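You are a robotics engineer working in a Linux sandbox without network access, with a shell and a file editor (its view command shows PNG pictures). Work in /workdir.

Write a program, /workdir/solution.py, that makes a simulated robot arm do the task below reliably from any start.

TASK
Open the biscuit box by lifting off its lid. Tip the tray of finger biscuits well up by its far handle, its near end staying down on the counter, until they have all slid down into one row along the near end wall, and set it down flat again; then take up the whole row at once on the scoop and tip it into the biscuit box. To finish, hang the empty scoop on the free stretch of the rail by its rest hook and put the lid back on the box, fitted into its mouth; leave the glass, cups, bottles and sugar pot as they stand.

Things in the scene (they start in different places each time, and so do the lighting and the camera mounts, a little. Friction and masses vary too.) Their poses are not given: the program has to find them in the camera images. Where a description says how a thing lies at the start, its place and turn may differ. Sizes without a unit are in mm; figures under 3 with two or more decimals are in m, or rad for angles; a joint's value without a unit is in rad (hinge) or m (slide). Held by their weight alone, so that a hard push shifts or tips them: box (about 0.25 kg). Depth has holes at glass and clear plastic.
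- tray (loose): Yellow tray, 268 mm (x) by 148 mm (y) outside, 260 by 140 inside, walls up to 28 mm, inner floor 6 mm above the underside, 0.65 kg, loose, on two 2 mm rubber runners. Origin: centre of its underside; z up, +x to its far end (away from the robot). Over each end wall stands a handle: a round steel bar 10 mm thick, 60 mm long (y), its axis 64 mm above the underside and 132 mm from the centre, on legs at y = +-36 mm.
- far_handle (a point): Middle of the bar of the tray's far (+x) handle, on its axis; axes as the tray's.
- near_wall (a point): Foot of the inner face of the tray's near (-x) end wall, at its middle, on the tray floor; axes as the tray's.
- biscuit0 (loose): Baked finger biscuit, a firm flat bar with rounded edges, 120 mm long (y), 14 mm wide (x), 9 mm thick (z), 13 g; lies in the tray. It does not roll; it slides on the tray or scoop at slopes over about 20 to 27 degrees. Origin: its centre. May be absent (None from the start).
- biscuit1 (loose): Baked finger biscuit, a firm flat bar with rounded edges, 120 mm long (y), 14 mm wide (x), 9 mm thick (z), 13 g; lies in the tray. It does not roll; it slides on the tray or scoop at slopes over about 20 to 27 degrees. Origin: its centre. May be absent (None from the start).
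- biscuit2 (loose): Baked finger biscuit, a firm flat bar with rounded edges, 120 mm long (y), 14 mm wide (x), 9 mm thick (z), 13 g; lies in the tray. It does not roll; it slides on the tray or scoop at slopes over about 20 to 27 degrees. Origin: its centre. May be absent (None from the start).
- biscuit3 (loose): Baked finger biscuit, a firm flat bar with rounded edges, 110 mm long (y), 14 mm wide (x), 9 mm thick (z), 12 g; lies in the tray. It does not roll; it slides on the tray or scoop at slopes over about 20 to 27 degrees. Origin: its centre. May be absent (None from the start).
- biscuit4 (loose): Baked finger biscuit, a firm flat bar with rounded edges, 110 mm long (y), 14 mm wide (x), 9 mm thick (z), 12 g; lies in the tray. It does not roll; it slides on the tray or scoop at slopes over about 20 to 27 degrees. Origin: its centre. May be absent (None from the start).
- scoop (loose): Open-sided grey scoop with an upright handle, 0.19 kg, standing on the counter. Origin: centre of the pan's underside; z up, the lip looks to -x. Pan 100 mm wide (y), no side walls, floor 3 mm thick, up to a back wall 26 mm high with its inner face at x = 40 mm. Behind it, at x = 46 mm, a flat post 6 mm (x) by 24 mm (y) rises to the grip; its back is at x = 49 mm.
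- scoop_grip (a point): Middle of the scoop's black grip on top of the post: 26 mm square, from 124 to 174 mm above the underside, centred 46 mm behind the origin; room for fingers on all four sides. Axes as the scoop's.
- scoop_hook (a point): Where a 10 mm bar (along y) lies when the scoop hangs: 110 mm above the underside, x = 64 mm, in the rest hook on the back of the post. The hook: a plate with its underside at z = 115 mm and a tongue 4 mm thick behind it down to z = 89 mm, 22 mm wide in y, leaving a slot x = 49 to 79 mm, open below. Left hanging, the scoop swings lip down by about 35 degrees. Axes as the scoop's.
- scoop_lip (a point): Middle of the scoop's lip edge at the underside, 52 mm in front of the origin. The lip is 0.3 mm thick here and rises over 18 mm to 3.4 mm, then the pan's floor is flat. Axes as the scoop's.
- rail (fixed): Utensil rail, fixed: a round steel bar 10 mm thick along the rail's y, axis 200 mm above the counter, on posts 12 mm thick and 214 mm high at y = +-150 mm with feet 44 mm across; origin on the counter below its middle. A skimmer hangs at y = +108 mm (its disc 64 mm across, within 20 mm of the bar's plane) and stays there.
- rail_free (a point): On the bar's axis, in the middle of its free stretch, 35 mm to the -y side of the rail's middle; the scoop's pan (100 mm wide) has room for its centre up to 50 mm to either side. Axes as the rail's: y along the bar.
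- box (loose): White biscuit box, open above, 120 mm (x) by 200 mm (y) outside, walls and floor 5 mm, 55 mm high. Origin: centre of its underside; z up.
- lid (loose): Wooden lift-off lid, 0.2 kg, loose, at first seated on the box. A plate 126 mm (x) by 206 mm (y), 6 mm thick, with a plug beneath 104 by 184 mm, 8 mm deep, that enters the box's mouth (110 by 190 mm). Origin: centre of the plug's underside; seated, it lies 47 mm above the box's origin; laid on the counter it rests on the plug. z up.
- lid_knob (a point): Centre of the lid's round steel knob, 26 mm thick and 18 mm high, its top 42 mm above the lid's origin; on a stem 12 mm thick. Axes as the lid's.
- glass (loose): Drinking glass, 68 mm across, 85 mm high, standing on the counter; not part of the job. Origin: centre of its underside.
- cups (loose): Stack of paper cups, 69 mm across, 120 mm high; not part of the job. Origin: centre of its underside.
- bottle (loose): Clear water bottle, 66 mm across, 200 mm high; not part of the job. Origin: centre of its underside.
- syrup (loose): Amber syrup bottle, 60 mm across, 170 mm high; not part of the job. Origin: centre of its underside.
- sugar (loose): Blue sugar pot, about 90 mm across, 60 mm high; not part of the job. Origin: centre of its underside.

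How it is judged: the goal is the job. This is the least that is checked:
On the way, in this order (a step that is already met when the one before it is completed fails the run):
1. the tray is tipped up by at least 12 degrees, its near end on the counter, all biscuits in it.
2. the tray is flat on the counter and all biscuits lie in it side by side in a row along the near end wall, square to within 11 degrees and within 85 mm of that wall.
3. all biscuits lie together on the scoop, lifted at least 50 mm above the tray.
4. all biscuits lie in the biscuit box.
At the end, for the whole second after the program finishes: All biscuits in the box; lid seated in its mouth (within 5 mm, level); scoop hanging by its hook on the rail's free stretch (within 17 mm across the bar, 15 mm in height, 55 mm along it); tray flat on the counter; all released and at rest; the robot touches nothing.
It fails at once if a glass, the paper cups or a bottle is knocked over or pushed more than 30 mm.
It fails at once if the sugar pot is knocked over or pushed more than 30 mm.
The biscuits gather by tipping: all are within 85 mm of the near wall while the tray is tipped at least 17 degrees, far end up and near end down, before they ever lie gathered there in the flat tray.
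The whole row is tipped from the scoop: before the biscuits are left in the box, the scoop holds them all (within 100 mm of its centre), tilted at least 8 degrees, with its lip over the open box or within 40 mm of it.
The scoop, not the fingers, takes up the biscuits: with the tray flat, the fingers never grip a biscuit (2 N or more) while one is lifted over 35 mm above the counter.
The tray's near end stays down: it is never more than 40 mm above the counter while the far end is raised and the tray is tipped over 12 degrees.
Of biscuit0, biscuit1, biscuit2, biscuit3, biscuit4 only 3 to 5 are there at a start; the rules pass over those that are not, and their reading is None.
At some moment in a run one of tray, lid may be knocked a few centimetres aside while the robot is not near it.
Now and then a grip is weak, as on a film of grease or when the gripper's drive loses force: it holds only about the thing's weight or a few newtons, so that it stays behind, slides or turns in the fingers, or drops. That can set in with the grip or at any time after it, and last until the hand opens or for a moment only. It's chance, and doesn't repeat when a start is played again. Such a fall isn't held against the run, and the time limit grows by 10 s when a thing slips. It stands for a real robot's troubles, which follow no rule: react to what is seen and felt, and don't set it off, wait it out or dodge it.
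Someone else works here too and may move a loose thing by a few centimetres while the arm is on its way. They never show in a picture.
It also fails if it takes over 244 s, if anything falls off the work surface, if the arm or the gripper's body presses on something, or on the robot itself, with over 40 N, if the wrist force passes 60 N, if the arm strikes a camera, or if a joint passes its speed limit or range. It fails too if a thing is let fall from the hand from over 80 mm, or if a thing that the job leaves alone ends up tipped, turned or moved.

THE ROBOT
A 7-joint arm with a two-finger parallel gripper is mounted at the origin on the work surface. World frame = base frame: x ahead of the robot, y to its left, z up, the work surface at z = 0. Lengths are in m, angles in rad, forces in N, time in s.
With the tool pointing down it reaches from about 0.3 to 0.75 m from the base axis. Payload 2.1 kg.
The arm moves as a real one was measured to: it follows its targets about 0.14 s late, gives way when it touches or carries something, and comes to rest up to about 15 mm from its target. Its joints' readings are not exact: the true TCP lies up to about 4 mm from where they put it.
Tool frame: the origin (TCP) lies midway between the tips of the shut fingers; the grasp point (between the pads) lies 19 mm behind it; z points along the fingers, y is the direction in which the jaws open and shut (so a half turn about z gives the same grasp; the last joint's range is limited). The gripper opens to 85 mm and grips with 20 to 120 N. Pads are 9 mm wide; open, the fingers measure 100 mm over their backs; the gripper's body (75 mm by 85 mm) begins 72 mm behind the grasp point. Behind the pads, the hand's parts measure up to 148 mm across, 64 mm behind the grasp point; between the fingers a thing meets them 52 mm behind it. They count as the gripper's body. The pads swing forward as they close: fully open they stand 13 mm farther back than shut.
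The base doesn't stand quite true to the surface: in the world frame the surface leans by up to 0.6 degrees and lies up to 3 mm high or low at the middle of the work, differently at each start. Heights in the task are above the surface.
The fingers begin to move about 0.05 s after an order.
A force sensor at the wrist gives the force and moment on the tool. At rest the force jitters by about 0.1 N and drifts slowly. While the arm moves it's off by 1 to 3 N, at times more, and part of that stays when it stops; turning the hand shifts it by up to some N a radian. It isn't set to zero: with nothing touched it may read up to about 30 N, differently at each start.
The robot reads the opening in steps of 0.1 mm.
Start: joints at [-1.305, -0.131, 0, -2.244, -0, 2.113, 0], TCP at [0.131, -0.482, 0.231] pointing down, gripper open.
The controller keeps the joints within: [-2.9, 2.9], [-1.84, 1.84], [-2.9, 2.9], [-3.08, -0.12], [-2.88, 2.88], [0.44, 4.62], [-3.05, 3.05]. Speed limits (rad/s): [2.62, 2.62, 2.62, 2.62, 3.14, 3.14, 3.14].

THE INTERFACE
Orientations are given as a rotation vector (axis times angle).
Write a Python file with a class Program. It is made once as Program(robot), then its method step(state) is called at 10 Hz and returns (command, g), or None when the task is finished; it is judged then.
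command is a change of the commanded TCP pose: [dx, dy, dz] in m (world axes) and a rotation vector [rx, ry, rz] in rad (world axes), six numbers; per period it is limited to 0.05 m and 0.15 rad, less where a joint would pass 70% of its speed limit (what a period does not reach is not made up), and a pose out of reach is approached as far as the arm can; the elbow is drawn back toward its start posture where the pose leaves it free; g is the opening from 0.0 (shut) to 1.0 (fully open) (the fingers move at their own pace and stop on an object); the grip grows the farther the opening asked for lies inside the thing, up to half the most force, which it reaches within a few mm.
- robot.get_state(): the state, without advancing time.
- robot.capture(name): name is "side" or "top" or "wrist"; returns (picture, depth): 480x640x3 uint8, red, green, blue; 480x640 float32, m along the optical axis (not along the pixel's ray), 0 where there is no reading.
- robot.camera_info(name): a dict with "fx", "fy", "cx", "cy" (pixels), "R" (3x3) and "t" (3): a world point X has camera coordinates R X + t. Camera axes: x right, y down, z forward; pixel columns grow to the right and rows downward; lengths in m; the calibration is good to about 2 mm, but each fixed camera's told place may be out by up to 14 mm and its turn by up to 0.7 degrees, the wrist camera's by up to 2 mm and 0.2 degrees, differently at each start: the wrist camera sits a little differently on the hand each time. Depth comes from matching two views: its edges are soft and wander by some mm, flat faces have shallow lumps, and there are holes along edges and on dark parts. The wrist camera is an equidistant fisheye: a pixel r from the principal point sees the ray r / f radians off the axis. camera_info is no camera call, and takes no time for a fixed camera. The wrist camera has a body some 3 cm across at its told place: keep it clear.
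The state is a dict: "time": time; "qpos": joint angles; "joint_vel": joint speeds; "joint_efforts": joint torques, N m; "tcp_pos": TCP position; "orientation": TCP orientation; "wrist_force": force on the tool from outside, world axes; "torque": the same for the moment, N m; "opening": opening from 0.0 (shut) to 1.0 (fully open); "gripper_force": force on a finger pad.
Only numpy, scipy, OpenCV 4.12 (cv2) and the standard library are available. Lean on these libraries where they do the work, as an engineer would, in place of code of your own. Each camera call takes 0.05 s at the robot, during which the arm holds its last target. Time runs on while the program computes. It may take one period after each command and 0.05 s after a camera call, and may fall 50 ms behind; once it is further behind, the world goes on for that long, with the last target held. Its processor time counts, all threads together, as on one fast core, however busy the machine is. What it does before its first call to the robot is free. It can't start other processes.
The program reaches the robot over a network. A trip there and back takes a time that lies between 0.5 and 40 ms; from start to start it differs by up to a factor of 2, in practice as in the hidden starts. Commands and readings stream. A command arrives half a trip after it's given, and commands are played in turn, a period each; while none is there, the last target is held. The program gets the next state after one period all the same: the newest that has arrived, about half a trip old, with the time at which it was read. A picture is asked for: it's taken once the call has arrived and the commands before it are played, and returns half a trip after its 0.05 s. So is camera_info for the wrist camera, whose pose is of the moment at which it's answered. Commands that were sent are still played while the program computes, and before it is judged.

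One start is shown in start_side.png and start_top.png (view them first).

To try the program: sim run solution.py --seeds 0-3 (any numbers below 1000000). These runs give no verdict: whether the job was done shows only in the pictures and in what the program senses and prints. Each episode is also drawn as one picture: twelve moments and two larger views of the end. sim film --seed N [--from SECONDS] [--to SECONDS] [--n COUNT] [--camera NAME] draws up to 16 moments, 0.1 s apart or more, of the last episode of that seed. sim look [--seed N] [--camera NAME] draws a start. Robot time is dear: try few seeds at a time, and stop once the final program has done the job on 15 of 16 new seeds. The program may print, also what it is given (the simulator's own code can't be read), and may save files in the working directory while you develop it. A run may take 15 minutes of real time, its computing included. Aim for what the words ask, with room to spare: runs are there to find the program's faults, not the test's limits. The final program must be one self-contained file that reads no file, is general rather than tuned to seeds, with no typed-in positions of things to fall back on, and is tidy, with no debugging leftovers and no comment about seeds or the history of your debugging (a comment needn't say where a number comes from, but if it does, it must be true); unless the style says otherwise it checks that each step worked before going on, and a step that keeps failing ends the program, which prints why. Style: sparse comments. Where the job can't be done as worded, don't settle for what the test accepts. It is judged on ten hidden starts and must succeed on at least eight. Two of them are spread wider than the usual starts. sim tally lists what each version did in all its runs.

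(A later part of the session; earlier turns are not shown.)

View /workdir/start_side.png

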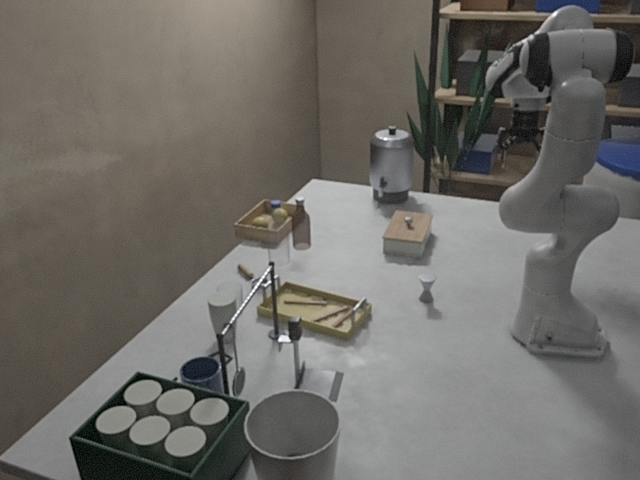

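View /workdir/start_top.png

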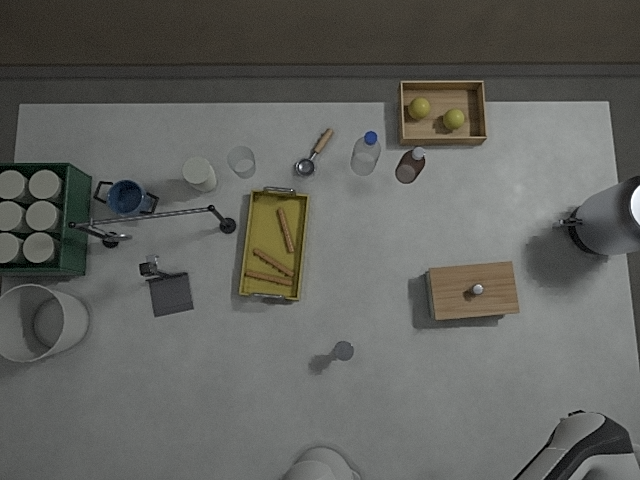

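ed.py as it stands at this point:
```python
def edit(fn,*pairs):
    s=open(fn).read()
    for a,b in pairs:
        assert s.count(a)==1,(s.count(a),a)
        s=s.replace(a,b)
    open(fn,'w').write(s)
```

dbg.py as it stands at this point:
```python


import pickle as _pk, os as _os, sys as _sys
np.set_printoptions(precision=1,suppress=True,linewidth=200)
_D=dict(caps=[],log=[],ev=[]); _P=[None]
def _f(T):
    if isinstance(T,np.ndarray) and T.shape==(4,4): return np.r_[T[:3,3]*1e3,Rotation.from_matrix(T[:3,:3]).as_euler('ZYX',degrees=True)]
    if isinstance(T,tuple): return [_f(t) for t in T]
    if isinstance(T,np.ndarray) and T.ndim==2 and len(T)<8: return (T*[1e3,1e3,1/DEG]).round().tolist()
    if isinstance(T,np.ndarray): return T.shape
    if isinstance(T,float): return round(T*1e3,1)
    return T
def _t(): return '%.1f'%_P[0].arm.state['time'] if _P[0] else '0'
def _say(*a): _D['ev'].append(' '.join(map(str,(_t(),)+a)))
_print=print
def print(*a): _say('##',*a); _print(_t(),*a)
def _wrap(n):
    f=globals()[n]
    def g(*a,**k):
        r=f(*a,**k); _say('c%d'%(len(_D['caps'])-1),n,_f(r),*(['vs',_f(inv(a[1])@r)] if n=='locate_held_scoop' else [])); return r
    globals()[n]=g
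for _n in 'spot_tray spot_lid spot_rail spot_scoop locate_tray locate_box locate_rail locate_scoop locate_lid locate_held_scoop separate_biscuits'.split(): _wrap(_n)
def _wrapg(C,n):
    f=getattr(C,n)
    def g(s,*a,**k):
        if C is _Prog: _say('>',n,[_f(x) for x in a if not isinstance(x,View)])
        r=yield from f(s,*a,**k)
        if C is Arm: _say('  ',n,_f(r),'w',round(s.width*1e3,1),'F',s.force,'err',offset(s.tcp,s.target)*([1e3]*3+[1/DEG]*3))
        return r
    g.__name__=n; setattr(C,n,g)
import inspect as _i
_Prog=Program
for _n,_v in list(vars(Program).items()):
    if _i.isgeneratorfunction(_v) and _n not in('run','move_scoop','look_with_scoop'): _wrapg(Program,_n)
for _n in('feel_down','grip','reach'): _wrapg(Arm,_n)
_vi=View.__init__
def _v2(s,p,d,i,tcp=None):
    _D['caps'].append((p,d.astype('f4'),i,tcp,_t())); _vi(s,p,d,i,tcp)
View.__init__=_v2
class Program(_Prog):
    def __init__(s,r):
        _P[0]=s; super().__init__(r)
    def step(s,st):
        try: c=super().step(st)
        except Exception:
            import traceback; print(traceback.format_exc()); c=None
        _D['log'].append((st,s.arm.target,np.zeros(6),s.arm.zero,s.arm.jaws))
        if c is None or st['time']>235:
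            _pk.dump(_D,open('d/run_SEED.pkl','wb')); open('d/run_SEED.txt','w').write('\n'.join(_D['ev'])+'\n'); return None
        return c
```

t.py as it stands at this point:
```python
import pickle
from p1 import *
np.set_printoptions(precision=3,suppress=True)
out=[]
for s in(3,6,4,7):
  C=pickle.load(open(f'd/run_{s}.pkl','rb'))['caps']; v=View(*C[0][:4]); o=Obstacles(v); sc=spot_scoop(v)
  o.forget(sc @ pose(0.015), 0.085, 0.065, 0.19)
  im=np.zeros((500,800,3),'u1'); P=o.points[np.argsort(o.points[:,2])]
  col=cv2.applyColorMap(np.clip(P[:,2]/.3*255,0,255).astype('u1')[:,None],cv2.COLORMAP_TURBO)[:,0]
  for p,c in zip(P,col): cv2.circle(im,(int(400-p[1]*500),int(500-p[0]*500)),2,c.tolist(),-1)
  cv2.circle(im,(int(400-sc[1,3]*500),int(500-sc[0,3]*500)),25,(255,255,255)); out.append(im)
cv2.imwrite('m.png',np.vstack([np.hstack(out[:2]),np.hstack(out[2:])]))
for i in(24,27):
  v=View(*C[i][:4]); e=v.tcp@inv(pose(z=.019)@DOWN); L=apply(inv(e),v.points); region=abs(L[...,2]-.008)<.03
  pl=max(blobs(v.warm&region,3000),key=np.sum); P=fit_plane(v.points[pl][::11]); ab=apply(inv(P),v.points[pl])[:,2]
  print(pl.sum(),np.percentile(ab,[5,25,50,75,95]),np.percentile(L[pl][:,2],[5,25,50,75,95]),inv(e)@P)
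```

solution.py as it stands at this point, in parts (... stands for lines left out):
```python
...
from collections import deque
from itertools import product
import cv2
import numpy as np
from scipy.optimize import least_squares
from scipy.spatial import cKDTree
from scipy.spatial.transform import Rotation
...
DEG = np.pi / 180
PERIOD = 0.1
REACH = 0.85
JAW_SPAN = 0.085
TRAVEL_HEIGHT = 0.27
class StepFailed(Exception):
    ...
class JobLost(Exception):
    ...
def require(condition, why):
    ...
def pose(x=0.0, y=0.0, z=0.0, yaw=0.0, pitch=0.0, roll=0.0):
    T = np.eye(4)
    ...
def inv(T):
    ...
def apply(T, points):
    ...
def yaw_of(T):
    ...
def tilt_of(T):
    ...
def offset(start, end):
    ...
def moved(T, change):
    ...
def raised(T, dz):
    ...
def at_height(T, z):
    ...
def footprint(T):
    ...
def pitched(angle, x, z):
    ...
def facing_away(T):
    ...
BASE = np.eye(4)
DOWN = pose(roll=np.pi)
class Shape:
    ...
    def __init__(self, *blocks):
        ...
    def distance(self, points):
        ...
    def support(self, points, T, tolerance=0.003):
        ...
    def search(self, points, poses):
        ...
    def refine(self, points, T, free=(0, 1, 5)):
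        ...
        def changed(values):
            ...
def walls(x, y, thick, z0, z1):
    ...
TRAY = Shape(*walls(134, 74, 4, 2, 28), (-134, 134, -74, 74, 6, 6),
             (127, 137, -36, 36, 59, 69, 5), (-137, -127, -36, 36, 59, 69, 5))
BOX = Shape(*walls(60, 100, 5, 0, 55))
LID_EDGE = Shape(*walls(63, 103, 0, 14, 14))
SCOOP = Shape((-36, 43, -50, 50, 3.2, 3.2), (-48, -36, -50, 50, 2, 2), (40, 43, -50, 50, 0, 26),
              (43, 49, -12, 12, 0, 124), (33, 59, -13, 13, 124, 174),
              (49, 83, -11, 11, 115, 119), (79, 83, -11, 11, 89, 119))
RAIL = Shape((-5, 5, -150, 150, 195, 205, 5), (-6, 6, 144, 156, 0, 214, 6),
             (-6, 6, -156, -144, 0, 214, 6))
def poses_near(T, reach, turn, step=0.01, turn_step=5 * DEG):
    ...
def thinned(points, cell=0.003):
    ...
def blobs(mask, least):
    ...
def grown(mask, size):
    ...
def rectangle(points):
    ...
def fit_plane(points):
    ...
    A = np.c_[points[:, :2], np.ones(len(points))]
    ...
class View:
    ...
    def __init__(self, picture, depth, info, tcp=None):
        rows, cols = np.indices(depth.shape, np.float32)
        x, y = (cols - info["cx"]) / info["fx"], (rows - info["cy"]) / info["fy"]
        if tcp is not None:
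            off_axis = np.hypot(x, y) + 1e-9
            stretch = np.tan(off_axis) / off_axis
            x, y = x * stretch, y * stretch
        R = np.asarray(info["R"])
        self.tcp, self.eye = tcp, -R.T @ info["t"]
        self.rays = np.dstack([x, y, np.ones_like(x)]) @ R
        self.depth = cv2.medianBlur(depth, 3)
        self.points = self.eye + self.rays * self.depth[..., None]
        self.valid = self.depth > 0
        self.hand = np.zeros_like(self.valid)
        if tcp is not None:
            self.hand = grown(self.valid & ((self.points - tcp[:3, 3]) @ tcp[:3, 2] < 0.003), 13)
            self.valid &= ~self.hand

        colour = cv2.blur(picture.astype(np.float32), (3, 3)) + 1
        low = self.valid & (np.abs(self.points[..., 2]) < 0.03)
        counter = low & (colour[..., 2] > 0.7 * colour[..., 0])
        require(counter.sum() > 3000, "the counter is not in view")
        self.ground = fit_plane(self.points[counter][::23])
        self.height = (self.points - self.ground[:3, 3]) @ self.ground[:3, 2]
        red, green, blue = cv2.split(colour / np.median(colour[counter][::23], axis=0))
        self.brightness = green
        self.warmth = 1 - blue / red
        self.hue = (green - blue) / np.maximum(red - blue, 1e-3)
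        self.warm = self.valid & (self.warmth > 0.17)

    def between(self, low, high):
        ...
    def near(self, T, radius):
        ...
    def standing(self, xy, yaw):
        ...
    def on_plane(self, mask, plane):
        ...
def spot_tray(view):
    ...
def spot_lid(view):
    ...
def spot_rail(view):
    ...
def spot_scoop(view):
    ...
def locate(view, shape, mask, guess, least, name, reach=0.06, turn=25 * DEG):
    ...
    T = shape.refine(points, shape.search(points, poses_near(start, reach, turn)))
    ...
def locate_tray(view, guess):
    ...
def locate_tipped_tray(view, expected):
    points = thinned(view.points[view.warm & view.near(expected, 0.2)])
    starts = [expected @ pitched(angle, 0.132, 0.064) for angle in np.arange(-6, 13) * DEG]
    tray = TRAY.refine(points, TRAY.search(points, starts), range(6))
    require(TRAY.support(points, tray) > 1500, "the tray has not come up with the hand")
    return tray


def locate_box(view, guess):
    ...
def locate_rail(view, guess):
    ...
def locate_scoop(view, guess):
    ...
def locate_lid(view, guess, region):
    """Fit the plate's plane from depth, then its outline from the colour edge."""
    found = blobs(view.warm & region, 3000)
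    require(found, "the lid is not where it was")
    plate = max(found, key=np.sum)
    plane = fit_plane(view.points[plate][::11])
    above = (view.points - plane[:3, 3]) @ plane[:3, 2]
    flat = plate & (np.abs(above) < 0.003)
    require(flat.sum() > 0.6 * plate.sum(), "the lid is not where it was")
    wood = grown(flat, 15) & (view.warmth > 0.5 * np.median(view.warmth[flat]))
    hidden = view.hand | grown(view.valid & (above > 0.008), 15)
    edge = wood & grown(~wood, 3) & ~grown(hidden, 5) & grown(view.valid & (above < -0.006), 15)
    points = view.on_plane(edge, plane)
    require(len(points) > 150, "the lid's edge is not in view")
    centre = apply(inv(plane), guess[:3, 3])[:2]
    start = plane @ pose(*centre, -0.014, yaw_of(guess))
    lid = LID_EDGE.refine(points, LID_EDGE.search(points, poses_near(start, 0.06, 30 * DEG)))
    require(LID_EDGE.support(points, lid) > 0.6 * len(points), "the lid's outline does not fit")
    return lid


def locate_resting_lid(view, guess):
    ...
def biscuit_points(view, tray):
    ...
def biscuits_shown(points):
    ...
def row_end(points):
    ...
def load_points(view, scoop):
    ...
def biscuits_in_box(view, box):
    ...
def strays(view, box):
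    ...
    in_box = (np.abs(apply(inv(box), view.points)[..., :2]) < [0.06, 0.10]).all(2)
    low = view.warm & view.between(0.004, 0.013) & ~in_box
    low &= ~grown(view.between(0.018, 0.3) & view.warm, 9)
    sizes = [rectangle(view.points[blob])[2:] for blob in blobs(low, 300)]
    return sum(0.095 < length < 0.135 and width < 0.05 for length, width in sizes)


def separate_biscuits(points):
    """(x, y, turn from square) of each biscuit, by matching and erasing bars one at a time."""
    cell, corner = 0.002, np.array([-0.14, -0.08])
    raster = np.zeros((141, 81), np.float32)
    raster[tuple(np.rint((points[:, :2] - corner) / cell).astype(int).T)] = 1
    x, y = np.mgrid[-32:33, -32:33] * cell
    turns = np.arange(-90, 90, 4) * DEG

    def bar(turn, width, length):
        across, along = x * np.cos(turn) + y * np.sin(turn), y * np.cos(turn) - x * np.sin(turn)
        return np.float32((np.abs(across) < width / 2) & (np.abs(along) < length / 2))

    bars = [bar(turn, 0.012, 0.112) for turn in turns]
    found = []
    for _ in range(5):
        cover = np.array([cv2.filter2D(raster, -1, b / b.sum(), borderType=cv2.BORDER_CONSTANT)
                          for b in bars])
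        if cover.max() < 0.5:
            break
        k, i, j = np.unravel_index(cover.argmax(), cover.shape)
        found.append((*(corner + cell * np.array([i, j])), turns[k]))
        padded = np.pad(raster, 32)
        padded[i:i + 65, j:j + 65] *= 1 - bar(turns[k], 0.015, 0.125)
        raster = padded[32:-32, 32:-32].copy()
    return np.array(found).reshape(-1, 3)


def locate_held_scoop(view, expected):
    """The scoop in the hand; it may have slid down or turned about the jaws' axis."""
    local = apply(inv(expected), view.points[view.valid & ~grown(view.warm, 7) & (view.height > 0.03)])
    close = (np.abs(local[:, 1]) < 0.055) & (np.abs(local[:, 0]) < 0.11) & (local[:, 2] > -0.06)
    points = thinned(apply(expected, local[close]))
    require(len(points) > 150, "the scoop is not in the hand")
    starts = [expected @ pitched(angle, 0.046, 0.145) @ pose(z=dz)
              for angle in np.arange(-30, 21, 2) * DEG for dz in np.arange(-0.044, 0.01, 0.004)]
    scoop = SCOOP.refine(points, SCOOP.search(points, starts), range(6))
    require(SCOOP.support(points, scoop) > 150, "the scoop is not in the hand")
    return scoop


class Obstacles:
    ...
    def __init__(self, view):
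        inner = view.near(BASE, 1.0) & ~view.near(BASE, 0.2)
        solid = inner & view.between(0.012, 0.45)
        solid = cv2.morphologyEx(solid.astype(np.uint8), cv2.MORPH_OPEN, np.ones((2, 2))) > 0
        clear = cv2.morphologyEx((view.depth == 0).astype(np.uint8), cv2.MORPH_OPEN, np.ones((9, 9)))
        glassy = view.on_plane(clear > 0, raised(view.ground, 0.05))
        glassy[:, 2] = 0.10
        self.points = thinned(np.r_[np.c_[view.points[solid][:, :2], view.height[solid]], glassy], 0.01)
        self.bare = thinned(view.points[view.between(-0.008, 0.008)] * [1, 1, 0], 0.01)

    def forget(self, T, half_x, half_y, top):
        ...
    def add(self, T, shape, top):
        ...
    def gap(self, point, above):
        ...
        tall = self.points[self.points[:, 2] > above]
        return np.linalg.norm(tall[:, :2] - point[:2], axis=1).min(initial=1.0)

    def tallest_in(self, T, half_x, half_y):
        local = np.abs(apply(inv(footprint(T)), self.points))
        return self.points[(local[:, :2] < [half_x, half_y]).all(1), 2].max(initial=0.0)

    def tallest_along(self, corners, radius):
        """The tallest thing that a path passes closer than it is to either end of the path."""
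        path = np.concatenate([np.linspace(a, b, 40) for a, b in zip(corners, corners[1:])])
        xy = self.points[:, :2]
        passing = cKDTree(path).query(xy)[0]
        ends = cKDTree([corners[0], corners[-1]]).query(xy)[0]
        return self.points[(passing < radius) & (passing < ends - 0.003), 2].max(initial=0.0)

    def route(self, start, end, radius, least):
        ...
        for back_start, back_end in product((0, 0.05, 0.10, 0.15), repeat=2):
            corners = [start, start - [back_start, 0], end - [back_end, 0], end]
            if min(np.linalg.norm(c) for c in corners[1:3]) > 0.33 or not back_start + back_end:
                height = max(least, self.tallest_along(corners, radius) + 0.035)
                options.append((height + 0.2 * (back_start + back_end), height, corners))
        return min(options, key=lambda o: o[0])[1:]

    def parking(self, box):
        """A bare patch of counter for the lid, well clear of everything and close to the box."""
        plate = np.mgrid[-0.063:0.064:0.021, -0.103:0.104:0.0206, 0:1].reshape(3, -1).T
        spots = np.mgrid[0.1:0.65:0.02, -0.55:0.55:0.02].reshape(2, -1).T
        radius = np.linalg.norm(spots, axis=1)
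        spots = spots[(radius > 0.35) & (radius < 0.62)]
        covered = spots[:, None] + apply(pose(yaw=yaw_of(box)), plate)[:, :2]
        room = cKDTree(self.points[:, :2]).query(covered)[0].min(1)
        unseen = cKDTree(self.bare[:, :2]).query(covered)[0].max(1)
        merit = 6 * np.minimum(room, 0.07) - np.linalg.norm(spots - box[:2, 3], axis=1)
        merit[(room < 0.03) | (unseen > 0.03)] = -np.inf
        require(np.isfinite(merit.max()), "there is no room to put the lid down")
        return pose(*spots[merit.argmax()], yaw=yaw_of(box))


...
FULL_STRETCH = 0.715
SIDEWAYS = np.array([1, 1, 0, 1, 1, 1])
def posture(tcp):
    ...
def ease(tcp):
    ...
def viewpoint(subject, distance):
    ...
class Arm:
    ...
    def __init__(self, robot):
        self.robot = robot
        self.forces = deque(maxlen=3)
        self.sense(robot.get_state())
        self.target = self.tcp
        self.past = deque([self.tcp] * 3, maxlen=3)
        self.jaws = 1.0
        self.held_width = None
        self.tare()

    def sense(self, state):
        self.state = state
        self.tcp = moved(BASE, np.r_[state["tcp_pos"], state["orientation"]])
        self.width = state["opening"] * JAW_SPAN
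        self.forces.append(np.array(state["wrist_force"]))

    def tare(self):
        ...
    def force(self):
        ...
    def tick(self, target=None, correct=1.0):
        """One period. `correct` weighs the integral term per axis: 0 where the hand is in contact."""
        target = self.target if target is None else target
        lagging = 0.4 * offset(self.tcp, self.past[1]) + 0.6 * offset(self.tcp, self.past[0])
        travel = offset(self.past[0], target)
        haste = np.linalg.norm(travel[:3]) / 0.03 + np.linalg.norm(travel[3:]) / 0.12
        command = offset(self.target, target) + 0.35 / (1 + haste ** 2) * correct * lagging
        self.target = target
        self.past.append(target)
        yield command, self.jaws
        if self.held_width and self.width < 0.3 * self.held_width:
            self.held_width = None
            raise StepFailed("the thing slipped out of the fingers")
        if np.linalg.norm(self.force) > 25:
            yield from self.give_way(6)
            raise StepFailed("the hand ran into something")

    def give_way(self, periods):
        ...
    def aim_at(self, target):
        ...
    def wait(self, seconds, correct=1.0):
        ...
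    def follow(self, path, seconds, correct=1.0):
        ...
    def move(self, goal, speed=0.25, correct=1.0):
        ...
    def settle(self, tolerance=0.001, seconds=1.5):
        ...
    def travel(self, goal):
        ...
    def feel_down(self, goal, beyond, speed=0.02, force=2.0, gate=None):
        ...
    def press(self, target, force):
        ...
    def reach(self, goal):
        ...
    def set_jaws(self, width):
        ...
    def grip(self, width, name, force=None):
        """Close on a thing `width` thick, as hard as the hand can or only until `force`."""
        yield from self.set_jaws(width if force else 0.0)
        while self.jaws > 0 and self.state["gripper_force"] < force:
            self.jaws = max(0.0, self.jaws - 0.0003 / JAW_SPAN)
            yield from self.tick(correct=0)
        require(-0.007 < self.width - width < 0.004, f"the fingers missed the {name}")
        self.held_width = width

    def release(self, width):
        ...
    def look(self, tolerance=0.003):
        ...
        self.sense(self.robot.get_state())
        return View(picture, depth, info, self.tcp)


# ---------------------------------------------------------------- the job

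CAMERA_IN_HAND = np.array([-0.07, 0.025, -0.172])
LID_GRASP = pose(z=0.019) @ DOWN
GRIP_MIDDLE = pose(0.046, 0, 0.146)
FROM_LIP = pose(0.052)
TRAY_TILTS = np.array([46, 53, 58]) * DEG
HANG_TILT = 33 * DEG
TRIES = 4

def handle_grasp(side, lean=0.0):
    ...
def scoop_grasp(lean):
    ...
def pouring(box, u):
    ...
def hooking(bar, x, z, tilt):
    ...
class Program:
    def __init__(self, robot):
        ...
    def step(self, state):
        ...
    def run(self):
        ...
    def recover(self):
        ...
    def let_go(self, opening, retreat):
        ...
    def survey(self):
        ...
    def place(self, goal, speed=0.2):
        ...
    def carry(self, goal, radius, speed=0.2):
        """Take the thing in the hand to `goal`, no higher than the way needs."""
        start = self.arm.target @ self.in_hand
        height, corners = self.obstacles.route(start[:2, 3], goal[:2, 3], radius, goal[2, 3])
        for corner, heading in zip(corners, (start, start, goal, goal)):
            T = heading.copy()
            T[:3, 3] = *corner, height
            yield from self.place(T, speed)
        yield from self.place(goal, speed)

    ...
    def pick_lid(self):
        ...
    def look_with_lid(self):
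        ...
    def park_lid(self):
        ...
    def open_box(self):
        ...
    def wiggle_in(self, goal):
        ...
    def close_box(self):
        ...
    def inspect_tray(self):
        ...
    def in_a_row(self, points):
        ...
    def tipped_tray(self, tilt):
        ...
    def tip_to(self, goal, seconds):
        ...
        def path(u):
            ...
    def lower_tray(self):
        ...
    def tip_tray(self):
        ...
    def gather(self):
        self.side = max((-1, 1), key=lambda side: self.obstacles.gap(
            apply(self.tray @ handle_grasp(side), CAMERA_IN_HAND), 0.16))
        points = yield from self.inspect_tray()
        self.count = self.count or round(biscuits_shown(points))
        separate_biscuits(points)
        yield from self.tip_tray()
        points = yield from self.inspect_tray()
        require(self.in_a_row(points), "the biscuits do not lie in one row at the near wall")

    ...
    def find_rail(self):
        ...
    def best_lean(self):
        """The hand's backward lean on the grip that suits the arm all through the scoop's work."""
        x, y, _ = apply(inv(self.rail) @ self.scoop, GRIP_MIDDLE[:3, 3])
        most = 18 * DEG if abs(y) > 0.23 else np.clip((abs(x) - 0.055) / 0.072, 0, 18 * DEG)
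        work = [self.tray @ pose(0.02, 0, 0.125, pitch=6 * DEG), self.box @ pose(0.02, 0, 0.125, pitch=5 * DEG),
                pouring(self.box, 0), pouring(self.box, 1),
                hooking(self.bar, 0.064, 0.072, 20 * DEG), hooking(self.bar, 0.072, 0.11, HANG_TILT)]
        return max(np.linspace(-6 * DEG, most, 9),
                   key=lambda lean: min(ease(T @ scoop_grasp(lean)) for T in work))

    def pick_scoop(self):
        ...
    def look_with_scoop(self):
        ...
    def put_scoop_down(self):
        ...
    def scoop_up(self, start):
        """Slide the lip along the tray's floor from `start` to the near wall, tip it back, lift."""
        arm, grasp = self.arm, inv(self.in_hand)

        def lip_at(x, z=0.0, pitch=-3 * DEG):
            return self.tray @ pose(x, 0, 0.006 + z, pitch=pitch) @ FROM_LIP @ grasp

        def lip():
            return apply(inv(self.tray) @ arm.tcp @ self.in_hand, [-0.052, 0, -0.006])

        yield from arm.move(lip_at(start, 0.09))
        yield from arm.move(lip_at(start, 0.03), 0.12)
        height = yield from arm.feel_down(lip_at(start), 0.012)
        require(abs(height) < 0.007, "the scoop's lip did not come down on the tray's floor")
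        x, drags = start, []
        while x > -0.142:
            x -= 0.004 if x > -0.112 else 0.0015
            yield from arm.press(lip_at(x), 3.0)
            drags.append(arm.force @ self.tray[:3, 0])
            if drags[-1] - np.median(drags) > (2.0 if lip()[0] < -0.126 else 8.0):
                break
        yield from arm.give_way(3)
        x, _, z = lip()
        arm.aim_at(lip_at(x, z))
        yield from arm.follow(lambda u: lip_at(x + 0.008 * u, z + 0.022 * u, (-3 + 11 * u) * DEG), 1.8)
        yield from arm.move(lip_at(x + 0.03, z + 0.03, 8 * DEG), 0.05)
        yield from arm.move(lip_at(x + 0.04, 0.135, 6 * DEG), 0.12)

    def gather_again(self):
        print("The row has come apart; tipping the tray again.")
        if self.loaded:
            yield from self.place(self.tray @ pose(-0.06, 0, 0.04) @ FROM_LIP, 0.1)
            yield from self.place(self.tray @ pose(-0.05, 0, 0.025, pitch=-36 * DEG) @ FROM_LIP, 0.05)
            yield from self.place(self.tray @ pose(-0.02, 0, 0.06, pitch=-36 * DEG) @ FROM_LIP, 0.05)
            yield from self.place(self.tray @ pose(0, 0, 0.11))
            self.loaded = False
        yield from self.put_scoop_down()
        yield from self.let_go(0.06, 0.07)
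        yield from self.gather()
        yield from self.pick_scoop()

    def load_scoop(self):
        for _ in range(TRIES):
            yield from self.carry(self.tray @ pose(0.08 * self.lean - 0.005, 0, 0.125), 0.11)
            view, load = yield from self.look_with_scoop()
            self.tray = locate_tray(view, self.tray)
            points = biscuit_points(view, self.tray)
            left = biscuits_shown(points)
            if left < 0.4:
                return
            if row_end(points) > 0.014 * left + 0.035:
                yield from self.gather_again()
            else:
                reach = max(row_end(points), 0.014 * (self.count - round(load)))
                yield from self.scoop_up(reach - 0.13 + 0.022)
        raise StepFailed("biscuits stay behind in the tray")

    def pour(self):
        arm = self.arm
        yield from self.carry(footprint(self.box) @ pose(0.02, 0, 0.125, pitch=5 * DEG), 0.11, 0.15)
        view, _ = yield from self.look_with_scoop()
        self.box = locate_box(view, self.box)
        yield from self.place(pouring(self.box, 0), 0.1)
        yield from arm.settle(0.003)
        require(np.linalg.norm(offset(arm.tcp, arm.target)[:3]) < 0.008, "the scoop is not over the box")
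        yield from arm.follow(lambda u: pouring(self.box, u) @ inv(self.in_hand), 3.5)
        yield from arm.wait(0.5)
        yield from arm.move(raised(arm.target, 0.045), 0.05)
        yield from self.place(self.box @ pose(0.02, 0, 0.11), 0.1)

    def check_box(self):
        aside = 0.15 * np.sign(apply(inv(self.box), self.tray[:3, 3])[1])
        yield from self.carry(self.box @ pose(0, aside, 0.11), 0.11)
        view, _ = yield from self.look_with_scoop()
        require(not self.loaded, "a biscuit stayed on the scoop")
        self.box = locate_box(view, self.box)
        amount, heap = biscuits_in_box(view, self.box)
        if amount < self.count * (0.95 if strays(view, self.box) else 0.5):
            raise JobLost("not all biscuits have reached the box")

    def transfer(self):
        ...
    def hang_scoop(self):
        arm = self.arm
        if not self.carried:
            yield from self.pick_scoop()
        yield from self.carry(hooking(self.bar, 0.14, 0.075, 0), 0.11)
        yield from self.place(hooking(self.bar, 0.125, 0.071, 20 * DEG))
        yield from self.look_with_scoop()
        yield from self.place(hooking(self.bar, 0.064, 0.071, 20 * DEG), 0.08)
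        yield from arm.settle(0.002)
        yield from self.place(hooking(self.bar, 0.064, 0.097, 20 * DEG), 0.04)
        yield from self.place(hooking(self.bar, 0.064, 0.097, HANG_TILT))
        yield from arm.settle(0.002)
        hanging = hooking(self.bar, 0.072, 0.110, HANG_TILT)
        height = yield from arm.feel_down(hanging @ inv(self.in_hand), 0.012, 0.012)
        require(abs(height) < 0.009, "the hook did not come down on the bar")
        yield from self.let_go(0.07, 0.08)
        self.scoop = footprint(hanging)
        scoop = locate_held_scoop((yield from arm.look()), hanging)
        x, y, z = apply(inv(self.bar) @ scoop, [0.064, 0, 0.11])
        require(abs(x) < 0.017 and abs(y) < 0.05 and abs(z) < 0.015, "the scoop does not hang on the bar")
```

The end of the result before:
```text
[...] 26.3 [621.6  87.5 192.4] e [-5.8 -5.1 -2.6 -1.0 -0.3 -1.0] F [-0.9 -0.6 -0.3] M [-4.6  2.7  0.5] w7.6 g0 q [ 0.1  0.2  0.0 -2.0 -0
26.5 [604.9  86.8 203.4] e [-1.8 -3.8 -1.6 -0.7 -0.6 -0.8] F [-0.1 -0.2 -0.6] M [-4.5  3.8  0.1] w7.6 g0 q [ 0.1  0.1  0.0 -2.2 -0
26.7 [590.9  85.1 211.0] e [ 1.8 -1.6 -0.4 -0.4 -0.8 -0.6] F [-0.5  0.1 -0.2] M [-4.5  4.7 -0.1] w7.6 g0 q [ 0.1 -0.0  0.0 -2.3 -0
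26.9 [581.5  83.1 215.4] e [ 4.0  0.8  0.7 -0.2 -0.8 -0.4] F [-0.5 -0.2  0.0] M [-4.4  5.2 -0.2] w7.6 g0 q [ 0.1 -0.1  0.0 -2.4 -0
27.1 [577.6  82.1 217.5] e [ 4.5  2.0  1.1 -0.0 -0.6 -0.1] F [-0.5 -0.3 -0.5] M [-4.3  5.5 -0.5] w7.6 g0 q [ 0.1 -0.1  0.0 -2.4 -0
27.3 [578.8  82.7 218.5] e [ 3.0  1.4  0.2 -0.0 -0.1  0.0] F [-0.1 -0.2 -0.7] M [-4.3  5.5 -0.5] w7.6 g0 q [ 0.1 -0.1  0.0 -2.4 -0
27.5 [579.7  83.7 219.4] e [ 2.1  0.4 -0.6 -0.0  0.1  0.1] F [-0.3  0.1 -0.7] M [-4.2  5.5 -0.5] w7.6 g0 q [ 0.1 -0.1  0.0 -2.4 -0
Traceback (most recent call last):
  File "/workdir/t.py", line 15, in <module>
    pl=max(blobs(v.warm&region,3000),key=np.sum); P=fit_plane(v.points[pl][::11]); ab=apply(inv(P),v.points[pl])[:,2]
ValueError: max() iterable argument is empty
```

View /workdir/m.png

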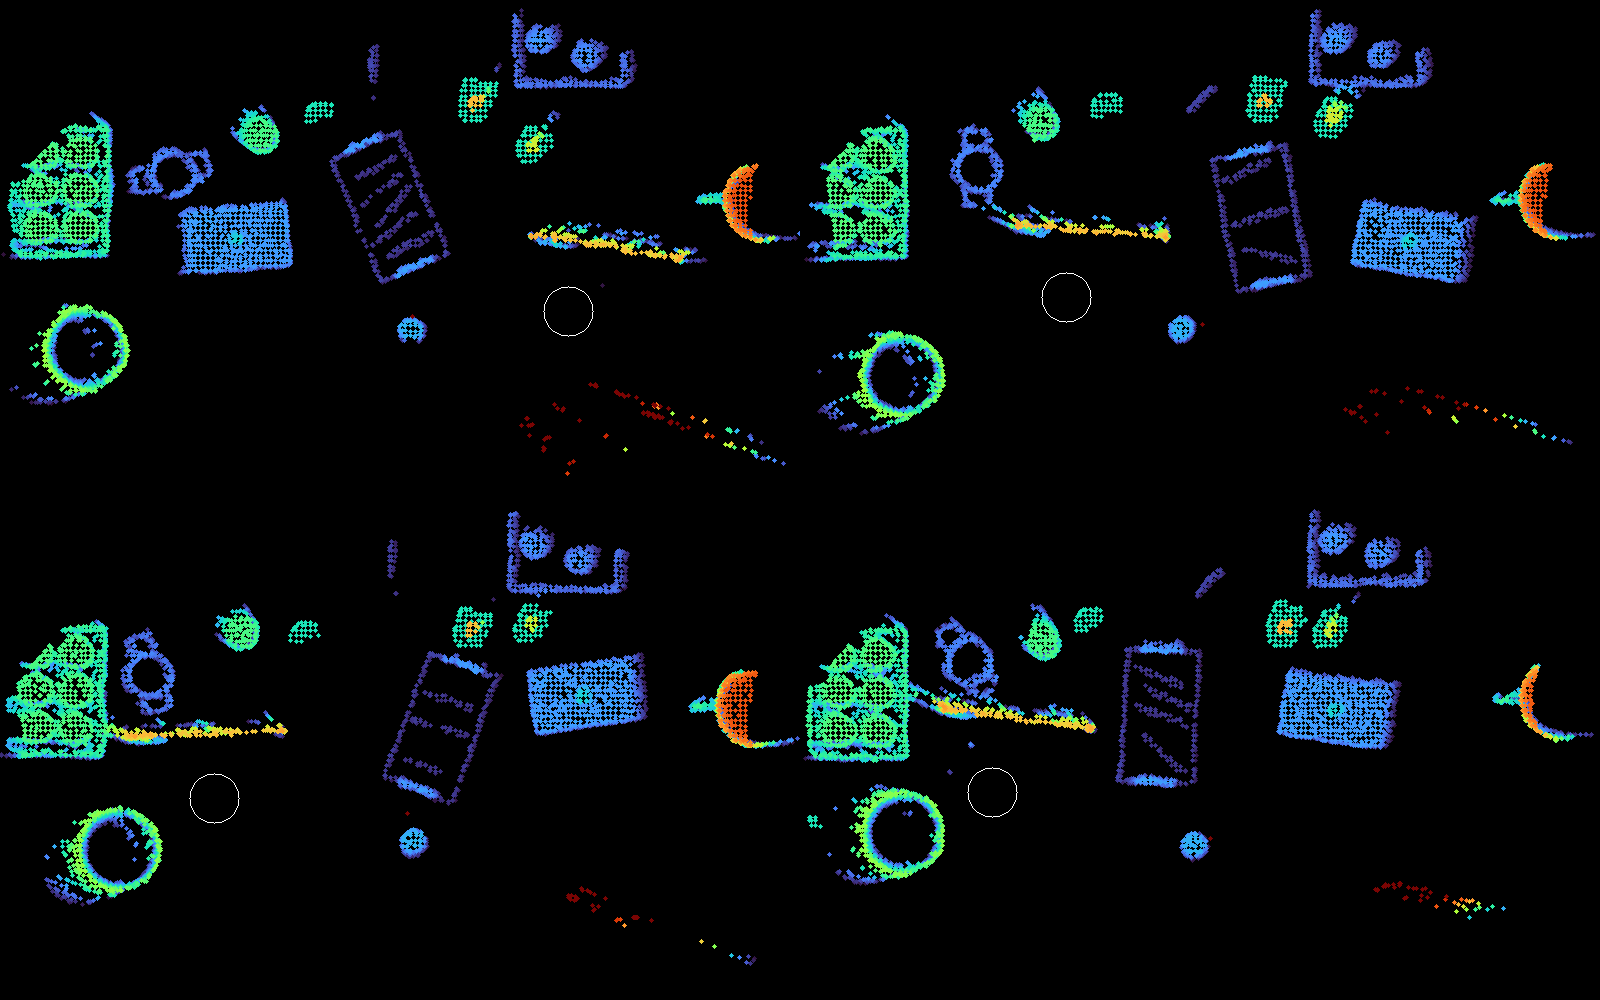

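```bash
cd /workdir; python3 - <<'E'
from ed import edit
s=open('p1.py').read()
a=s.index("    def tallest_along"); b=s.index("    def parking")
s=s[:a]+'''    def route(self, start, end, radius, least, reachable):
        """Legs (from, to, height) of a low way from start to end, round tall things if that is lower.

        A thing counts when a leg passes it closer than it is to the start or the end.
        """
        xy = self.points[:, :2]
        matters = np.minimum(radius, cKDTree([start, end]).query(xy)[0] - 0.003)

        def leg(a, b):
            along = np.clip((xy - a) @ (b - a) / ((b - a) @ (b - a) + 1e-9), 0, 1)
            passing = np.linalg.norm(xy - a - along[:, None] * (b - a), axis=1)
            return a, b, max(least, self.points[passing < matters, 2].max(initial=0.0) + 0.035)

        options = []
        for back_start, back_end in product((0, 0.05, 0.10, 0.16), repeat=2):
            corners = [start, start - [back_start, 0], end - [back_end, 0], end]
            legs = [leg(a, b) for a, b in zip(corners, corners[1:])]
            cost = max(h for _, _, h in legs) + 0.2 * (back_start + back_end)
            cost += np.linalg.norm(np.linspace(corners[1], corners[2], 9), axis=1).min() < 0.3
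            cost += not all(reachable(a, h) and reachable(b, h) for a, b, h in legs)
            options.append((cost, legs))
        return min(options, key=lambda option: option[0])[1]

'''+s[b:]
open('p1.py','w').write(s)
edit('p1.py',
("""        solid = inner & view.between(0.012, 0.45)
        solid = cv2.morphologyEx(solid.astype(np.uint8), cv2.MORPH_OPEN, np.ones((2, 2))) > 0
""","""        robot = cv2.morphologyEx(view.between(0.4, 2.0).astype(np.uint8), cv2.MORPH_OPEN, np.ones((5, 5)))
        solid = inner & view.between(0.012, 0.4) & ~grown(robot, 21)
        solid = np.c_[view.points[solid][:, :2], view.height[solid]]
        solid = solid[cKDTree(solid).query(solid, [12])[0][:, 0] < 0.012]
"""),
("np.r_[np.c_[view.points[solid][:, :2], view.height[solid]], glassy]","np.r_[solid, glassy]"),
("@ tcp[:3, 2] < 0.003), 13)","@ tcp[:3, 2] < -0.004), 17)"),
("""    wood = grown(flat, 15) & (view.warmth > 0.5 * np.median(view.warmth[flat]))
""","""    wood = view.warmth > 0.5 * np.median(view.warmth[flat])
"""),
("    edge = wood & grown(~wood, 3) & ~grown(hidden, 5) & grown(view.valid & (above < -0.006), 15)\n",
 "    brink = grown(flat, 11) & grown(view.valid & (above < -0.006), 15)\n    edge = wood & grown(~wood, 3) & brink & ~grown(hidden, 5)\n"),
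("def locate_held_scoop(view, expected):","def locate_held_scoop(view, expected, free=(0, 2, 4)):"),
("SCOOP.search(points, starts), range(6))\n    require(SCOOP","SCOOP.search(points, starts), free)\n    require(SCOOP"),
("""    require(TRAY.support(points, tray) > 1500, "the tray has not come up with the hand")""",
 """    require(TRAY.support(points, tray) > 1000 and tilt_of(inv(expected) @ tray) < 10 * DEG,
            "the tray has not come up with the hand")"""),
)
edit('p2.py',
("""        if self.held_width and self.width < 0.3 * self.held_width:
            self.held_width = None
""","""        if self.held_width and self.width < self.held_width - 0.0002 and max(self.pinches) < 0.3:
            self.held_width = None
"""),
("        self.forces = deque(maxlen=3)\n","        self.forces, self.pinches = deque(maxlen=3), deque(maxlen=2)\n"),
("""state["wrist_force"]))
""","""state["wrist_force"]))
        self.pinches.append(state["gripper_force"])
"""),
("        self.held_width = width\n","        self.held_width = self.width\n"),
)
edit('p3.py',
("LID_GRASP = pose(z=0.019)","LID_GRASP = pose(z=0.020)"),
("""        height, corners = self.obstacles.route(start[:2, 3], goal[:2, 3], radius, goal[2, 3])
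        for corner, heading in zip(corners, (start, start, goal, goal)):
            T = heading.copy()
            T[:3, 3] = *corner, height
            yield from self.place(T, speed)
        yield from self.place(goal, speed)
""","""
        def at(T, xy, height):
            return pose(*np.r_[xy, height] - T[:3, 3]) @ T

        legs = self.obstacles.route(
            start[:2, 3], goal[:2, 3], radius, goal[2, 3],
            lambda xy, height: posture(at(goal, xy, height) @ inv(self.in_hand))[0] < FULL_STRETCH)
        for (a, b, height), before, after in zip(legs, (start, start, goal), (start, goal, goal)):
            yield from self.place(at(before, a, height), speed)
            yield from self.place(at(after, b, height), speed)
        yield from self.place(goal, speed)
"""),
("""        work = [self.tray @ pose(0.02, 0, 0.125, pitch=6 * DEG), self.box @ pose(0.02, 0, 0.125, pitch=5 * DEG),
                pouring(self.box, 0), pouring(self.box, 1),
""","""        work = [self.tray @ pose(0.02, 0, 0.11), pouring(self.box, 0), pouring(self.box, 1),
"""),
("""        return max(np.linspace(-6 * DEG, most, 9),
                   key=lambda lean: min(ease(T @ scoop_grasp(lean)) for T in work))
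""","""        return max(np.arange(-22 * DEG, most, 2 * DEG),
                   key=lambda lean: min(1, *(ease(T @ scoop_grasp(lean)) for T in work)) - abs(lean))

    def lookout(self, subject, towards):
        \"\"\"Where to hold the scoop so that the camera sees `subject` past the pan's side.\"\"\"
        side = np.sign(apply(inv(subject), towards[:3, 3])[1])
        return footprint(subject) @ pose(-0.015 + 0.25 * min(0, self.lean), 0.13 * side, 0.125, pitch=4 * DEG)
"""),
("self.carry(self.tray @ pose(0.08 * self.lean - 0.005, 0, 0.125), 0.11)","self.carry(self.lookout(self.tray, self.box), 0.11, 0.15)"),
("self.carry(footprint(self.box) @ pose(0.02, 0, 0.125, pitch=5 * DEG), 0.11, 0.15)","self.carry(self.lookout(self.box, self.tray), 0.11, 0.15)"),
("        yield from self.place(pouring(self.box, 0), 0.1)\n","        yield from self.place(raised(pouring(self.box, 0), 0.012), 0.12)\n        yield from self.place(pouring(self.box, 0))\n"),
("self.place(self.box @ pose(0.02, 0, 0.11), 0.1)","self.place(self.box @ pose(0.01, 0, 0.10, pitch=-8 * DEG), 0.1)"),
("""        aside = 0.15 * np.sign(apply(inv(self.box), self.tray[:3, 3])[1])
        yield from self.carry(self.box @ pose(0, aside, 0.11), 0.11)
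""","""        yield from self.carry(self.lookout(self.box, self.tray), 0.11)
"""),
("arm.look()), hanging)","arm.look()), hanging, range(6))"),
("""            yield from self.place(self.tray @ pose(-0.06""","""            yield from self.place(self.tray @ pose(0, 0, 0.11))
            yield from self.place(self.tray @ pose(-0.06"""),
("lip_at(start, 0.09)","lip_at(start, 0.10)"),
("        separate_biscuits(points)\n","        separate_biscuits(points)\n"),
)
edit('dbg.py',("        _D['log'].append(","        if s.arm.held_width and _D['log'] and abs(st['gripper_force']-_D['log'][-1][0]['gripper_force'])>6 and _D.get('h'): _say('!! pinch',round(st['gripper_force'],1),round(st['opening']*85,1))\n        _D['h']=s.arm.held_width\n        _D['log'].append("))
E
cat p1.py p2.py p3.py > solution.py; cat > t.py <<'E'
import pickle,time
from solution import *
np.set_printoptions(precision=3,suppress=True)
for s in(1,2,3,4,5,6,7,8):
  C=pickle.load(open(f'd/run_{s}.pkl','rb'))['caps']; v=View(*C[0][:4]); t=time.time(); o=Obstacles(v)
  p=Program.__new__(Program); p.scoop=spot_scoop(v); p.tray=spot_tray(v); p.box=spot_lid(v); p.rail=spot_rail(v); p.bar=p.rail@pose(0,-.035,.2)
  o.forget(p.scoop @ pose(0.015), 0.085, 0.065, 0.19); p.lean=p.best_lean()
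  W=[p.lookout(p.tray,p.box),p.lookout(p.box,p.tray),pouring(p.box,0),pouring(p.box,1),hooking(p.bar,.064,.072,20*DEG),hooking(p.bar,.072,.11,HANG_TILT)]
  print(s,round(p.lean/DEG),[(round(a,3),round(b/DEG)) for a,b in (map(float,posture(T@scoop_grasp(p.lean))) for T in W)],'tall near',(o.points[np.linalg.norm(o.points[:,:2],axis=1)<.42,2]).max().round(3))
  for a,b in((p.scoop,W[0]),(W[1],hooking(p.bar,.14,.075,0))):
    t=time.time(); print('   ',[(float(np.linalg.norm(x-y).round(2)),round(float(h),3)) for x,y,h in o.route(a[:2,3],b[:2,3],.11,.125,lambda *a:True)],round(time.time()-t,3))
C=pickle.load(open(f'd/run_7.pkl','rb'))['caps']
for i in(24,27):
  v=View(*C[i][:4]); e=v.tcp@inv(pose(z=.019)@DOWN); L=apply(inv(e),v.points); region=abs(L[...,2]-.008)<.03
  print(offset(np.eye(4),inv(e)@locate_lid(v,e,region))*1e3)
E
python3 t.py
```

```text
1 -8 [(0.539, 60), (0.55, 60), (0.671, 69), (0.495, 31), (0.483, 39), (0.472, 34)] tall near 0.076
    [(0.05, 0.125), (0.46, 0.125), (0.0, 0.125)] 0.009
    [(0.0, 0.125), (0.56, 0.125), (0.05, 0.125)] 0.009
2 0 [(0.585, 72), (0.528, 67), (0.632, 71), (0.47, 46), (0.468, 42), (0.434, 29)] tall near 0.074
    [(0.0, 0.125), (0.46, 0.125), (0.05, 0.125)] 0.008
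    [(0.0, 0.125), (0.56, 0.125), (0.0, 0.125)] 0.008
3 0 [(0.577, 71), (0.589, 72), (0.664, 76), (0.454, 27), (0.507, 44), (0.473, 32)] tall near 0.074
    [(0.0, 0.125), (0.5, 0.125), (0.0, 0.125)] 0.009
    [(0.0, 0.125), (0.65, 0.125), (0.0, 0.125)] 0.009
4 -20 [(0.379, 40), (0.494, 47), (0.669, 58), (0.535, 45), (0.448, 34), (0.448, 37)] tall near 0.075
    [(0.0, 0.125), (0.54, 0.125), (0.0, 0.125)] 0.009
    [(0.0, 0.125), (0.62, 0.125), (0.0, 0.125)] 0.009
5 0 [(0.606, 73), (0.522, 68), (0.576, 65), (0.384, 19), (0.51, 45), (0.478, 35)] tall near 0.073
    [(0.05, 0.125), (0.49, 0.125), (0.1, 0.125)] 0.008
    [(0.0, 0.125), (0.43, 0.125), (0.05, 0.125)] 0.008
6 -10 [(0.566, 60), (0.543, 58), (0.667, 66), (0.496, 30), (0.373, 31), (0.385, 27)] tall near 0.072
    [(0.05, 0.125), (0.54, 0.125), (0.05, 0.125)] 0.009
    [(0.0, 0.125), (0.5, 0.125), (0.05, 0.125)] 0.009
7 -2 [(0.564, 68), (0.615, 72), (0.68, 76), (0.487, 20), (0.493, 44), (0.467, 37)] tall near 0.073
    [(0.0, 0.125), (0.46, 0.125), (0.1, 0.125)] 0.009
    [(0.0, 0.125), (0.56, 0.125), (0.1, 0.125)] 0.009
8 0 [(0.54, 69), (0.589, 72), (0.659, 76), (0.442, 22), (0.513, 41), (0.471, 24)] tall near 0.074
    [(0.0, 0.125), (0.37, 0.125), (0.0, 0.125)] 0.009
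    [(0.0, 0.125), (0.5, 0.125), (0.0, 0.125)] 0.009
[  0.693  -0.041   1.713  -1.61   -0.104 -14.726]
[ 0.649 -0.071  1.252 -1.822  0.605  0.832]
```

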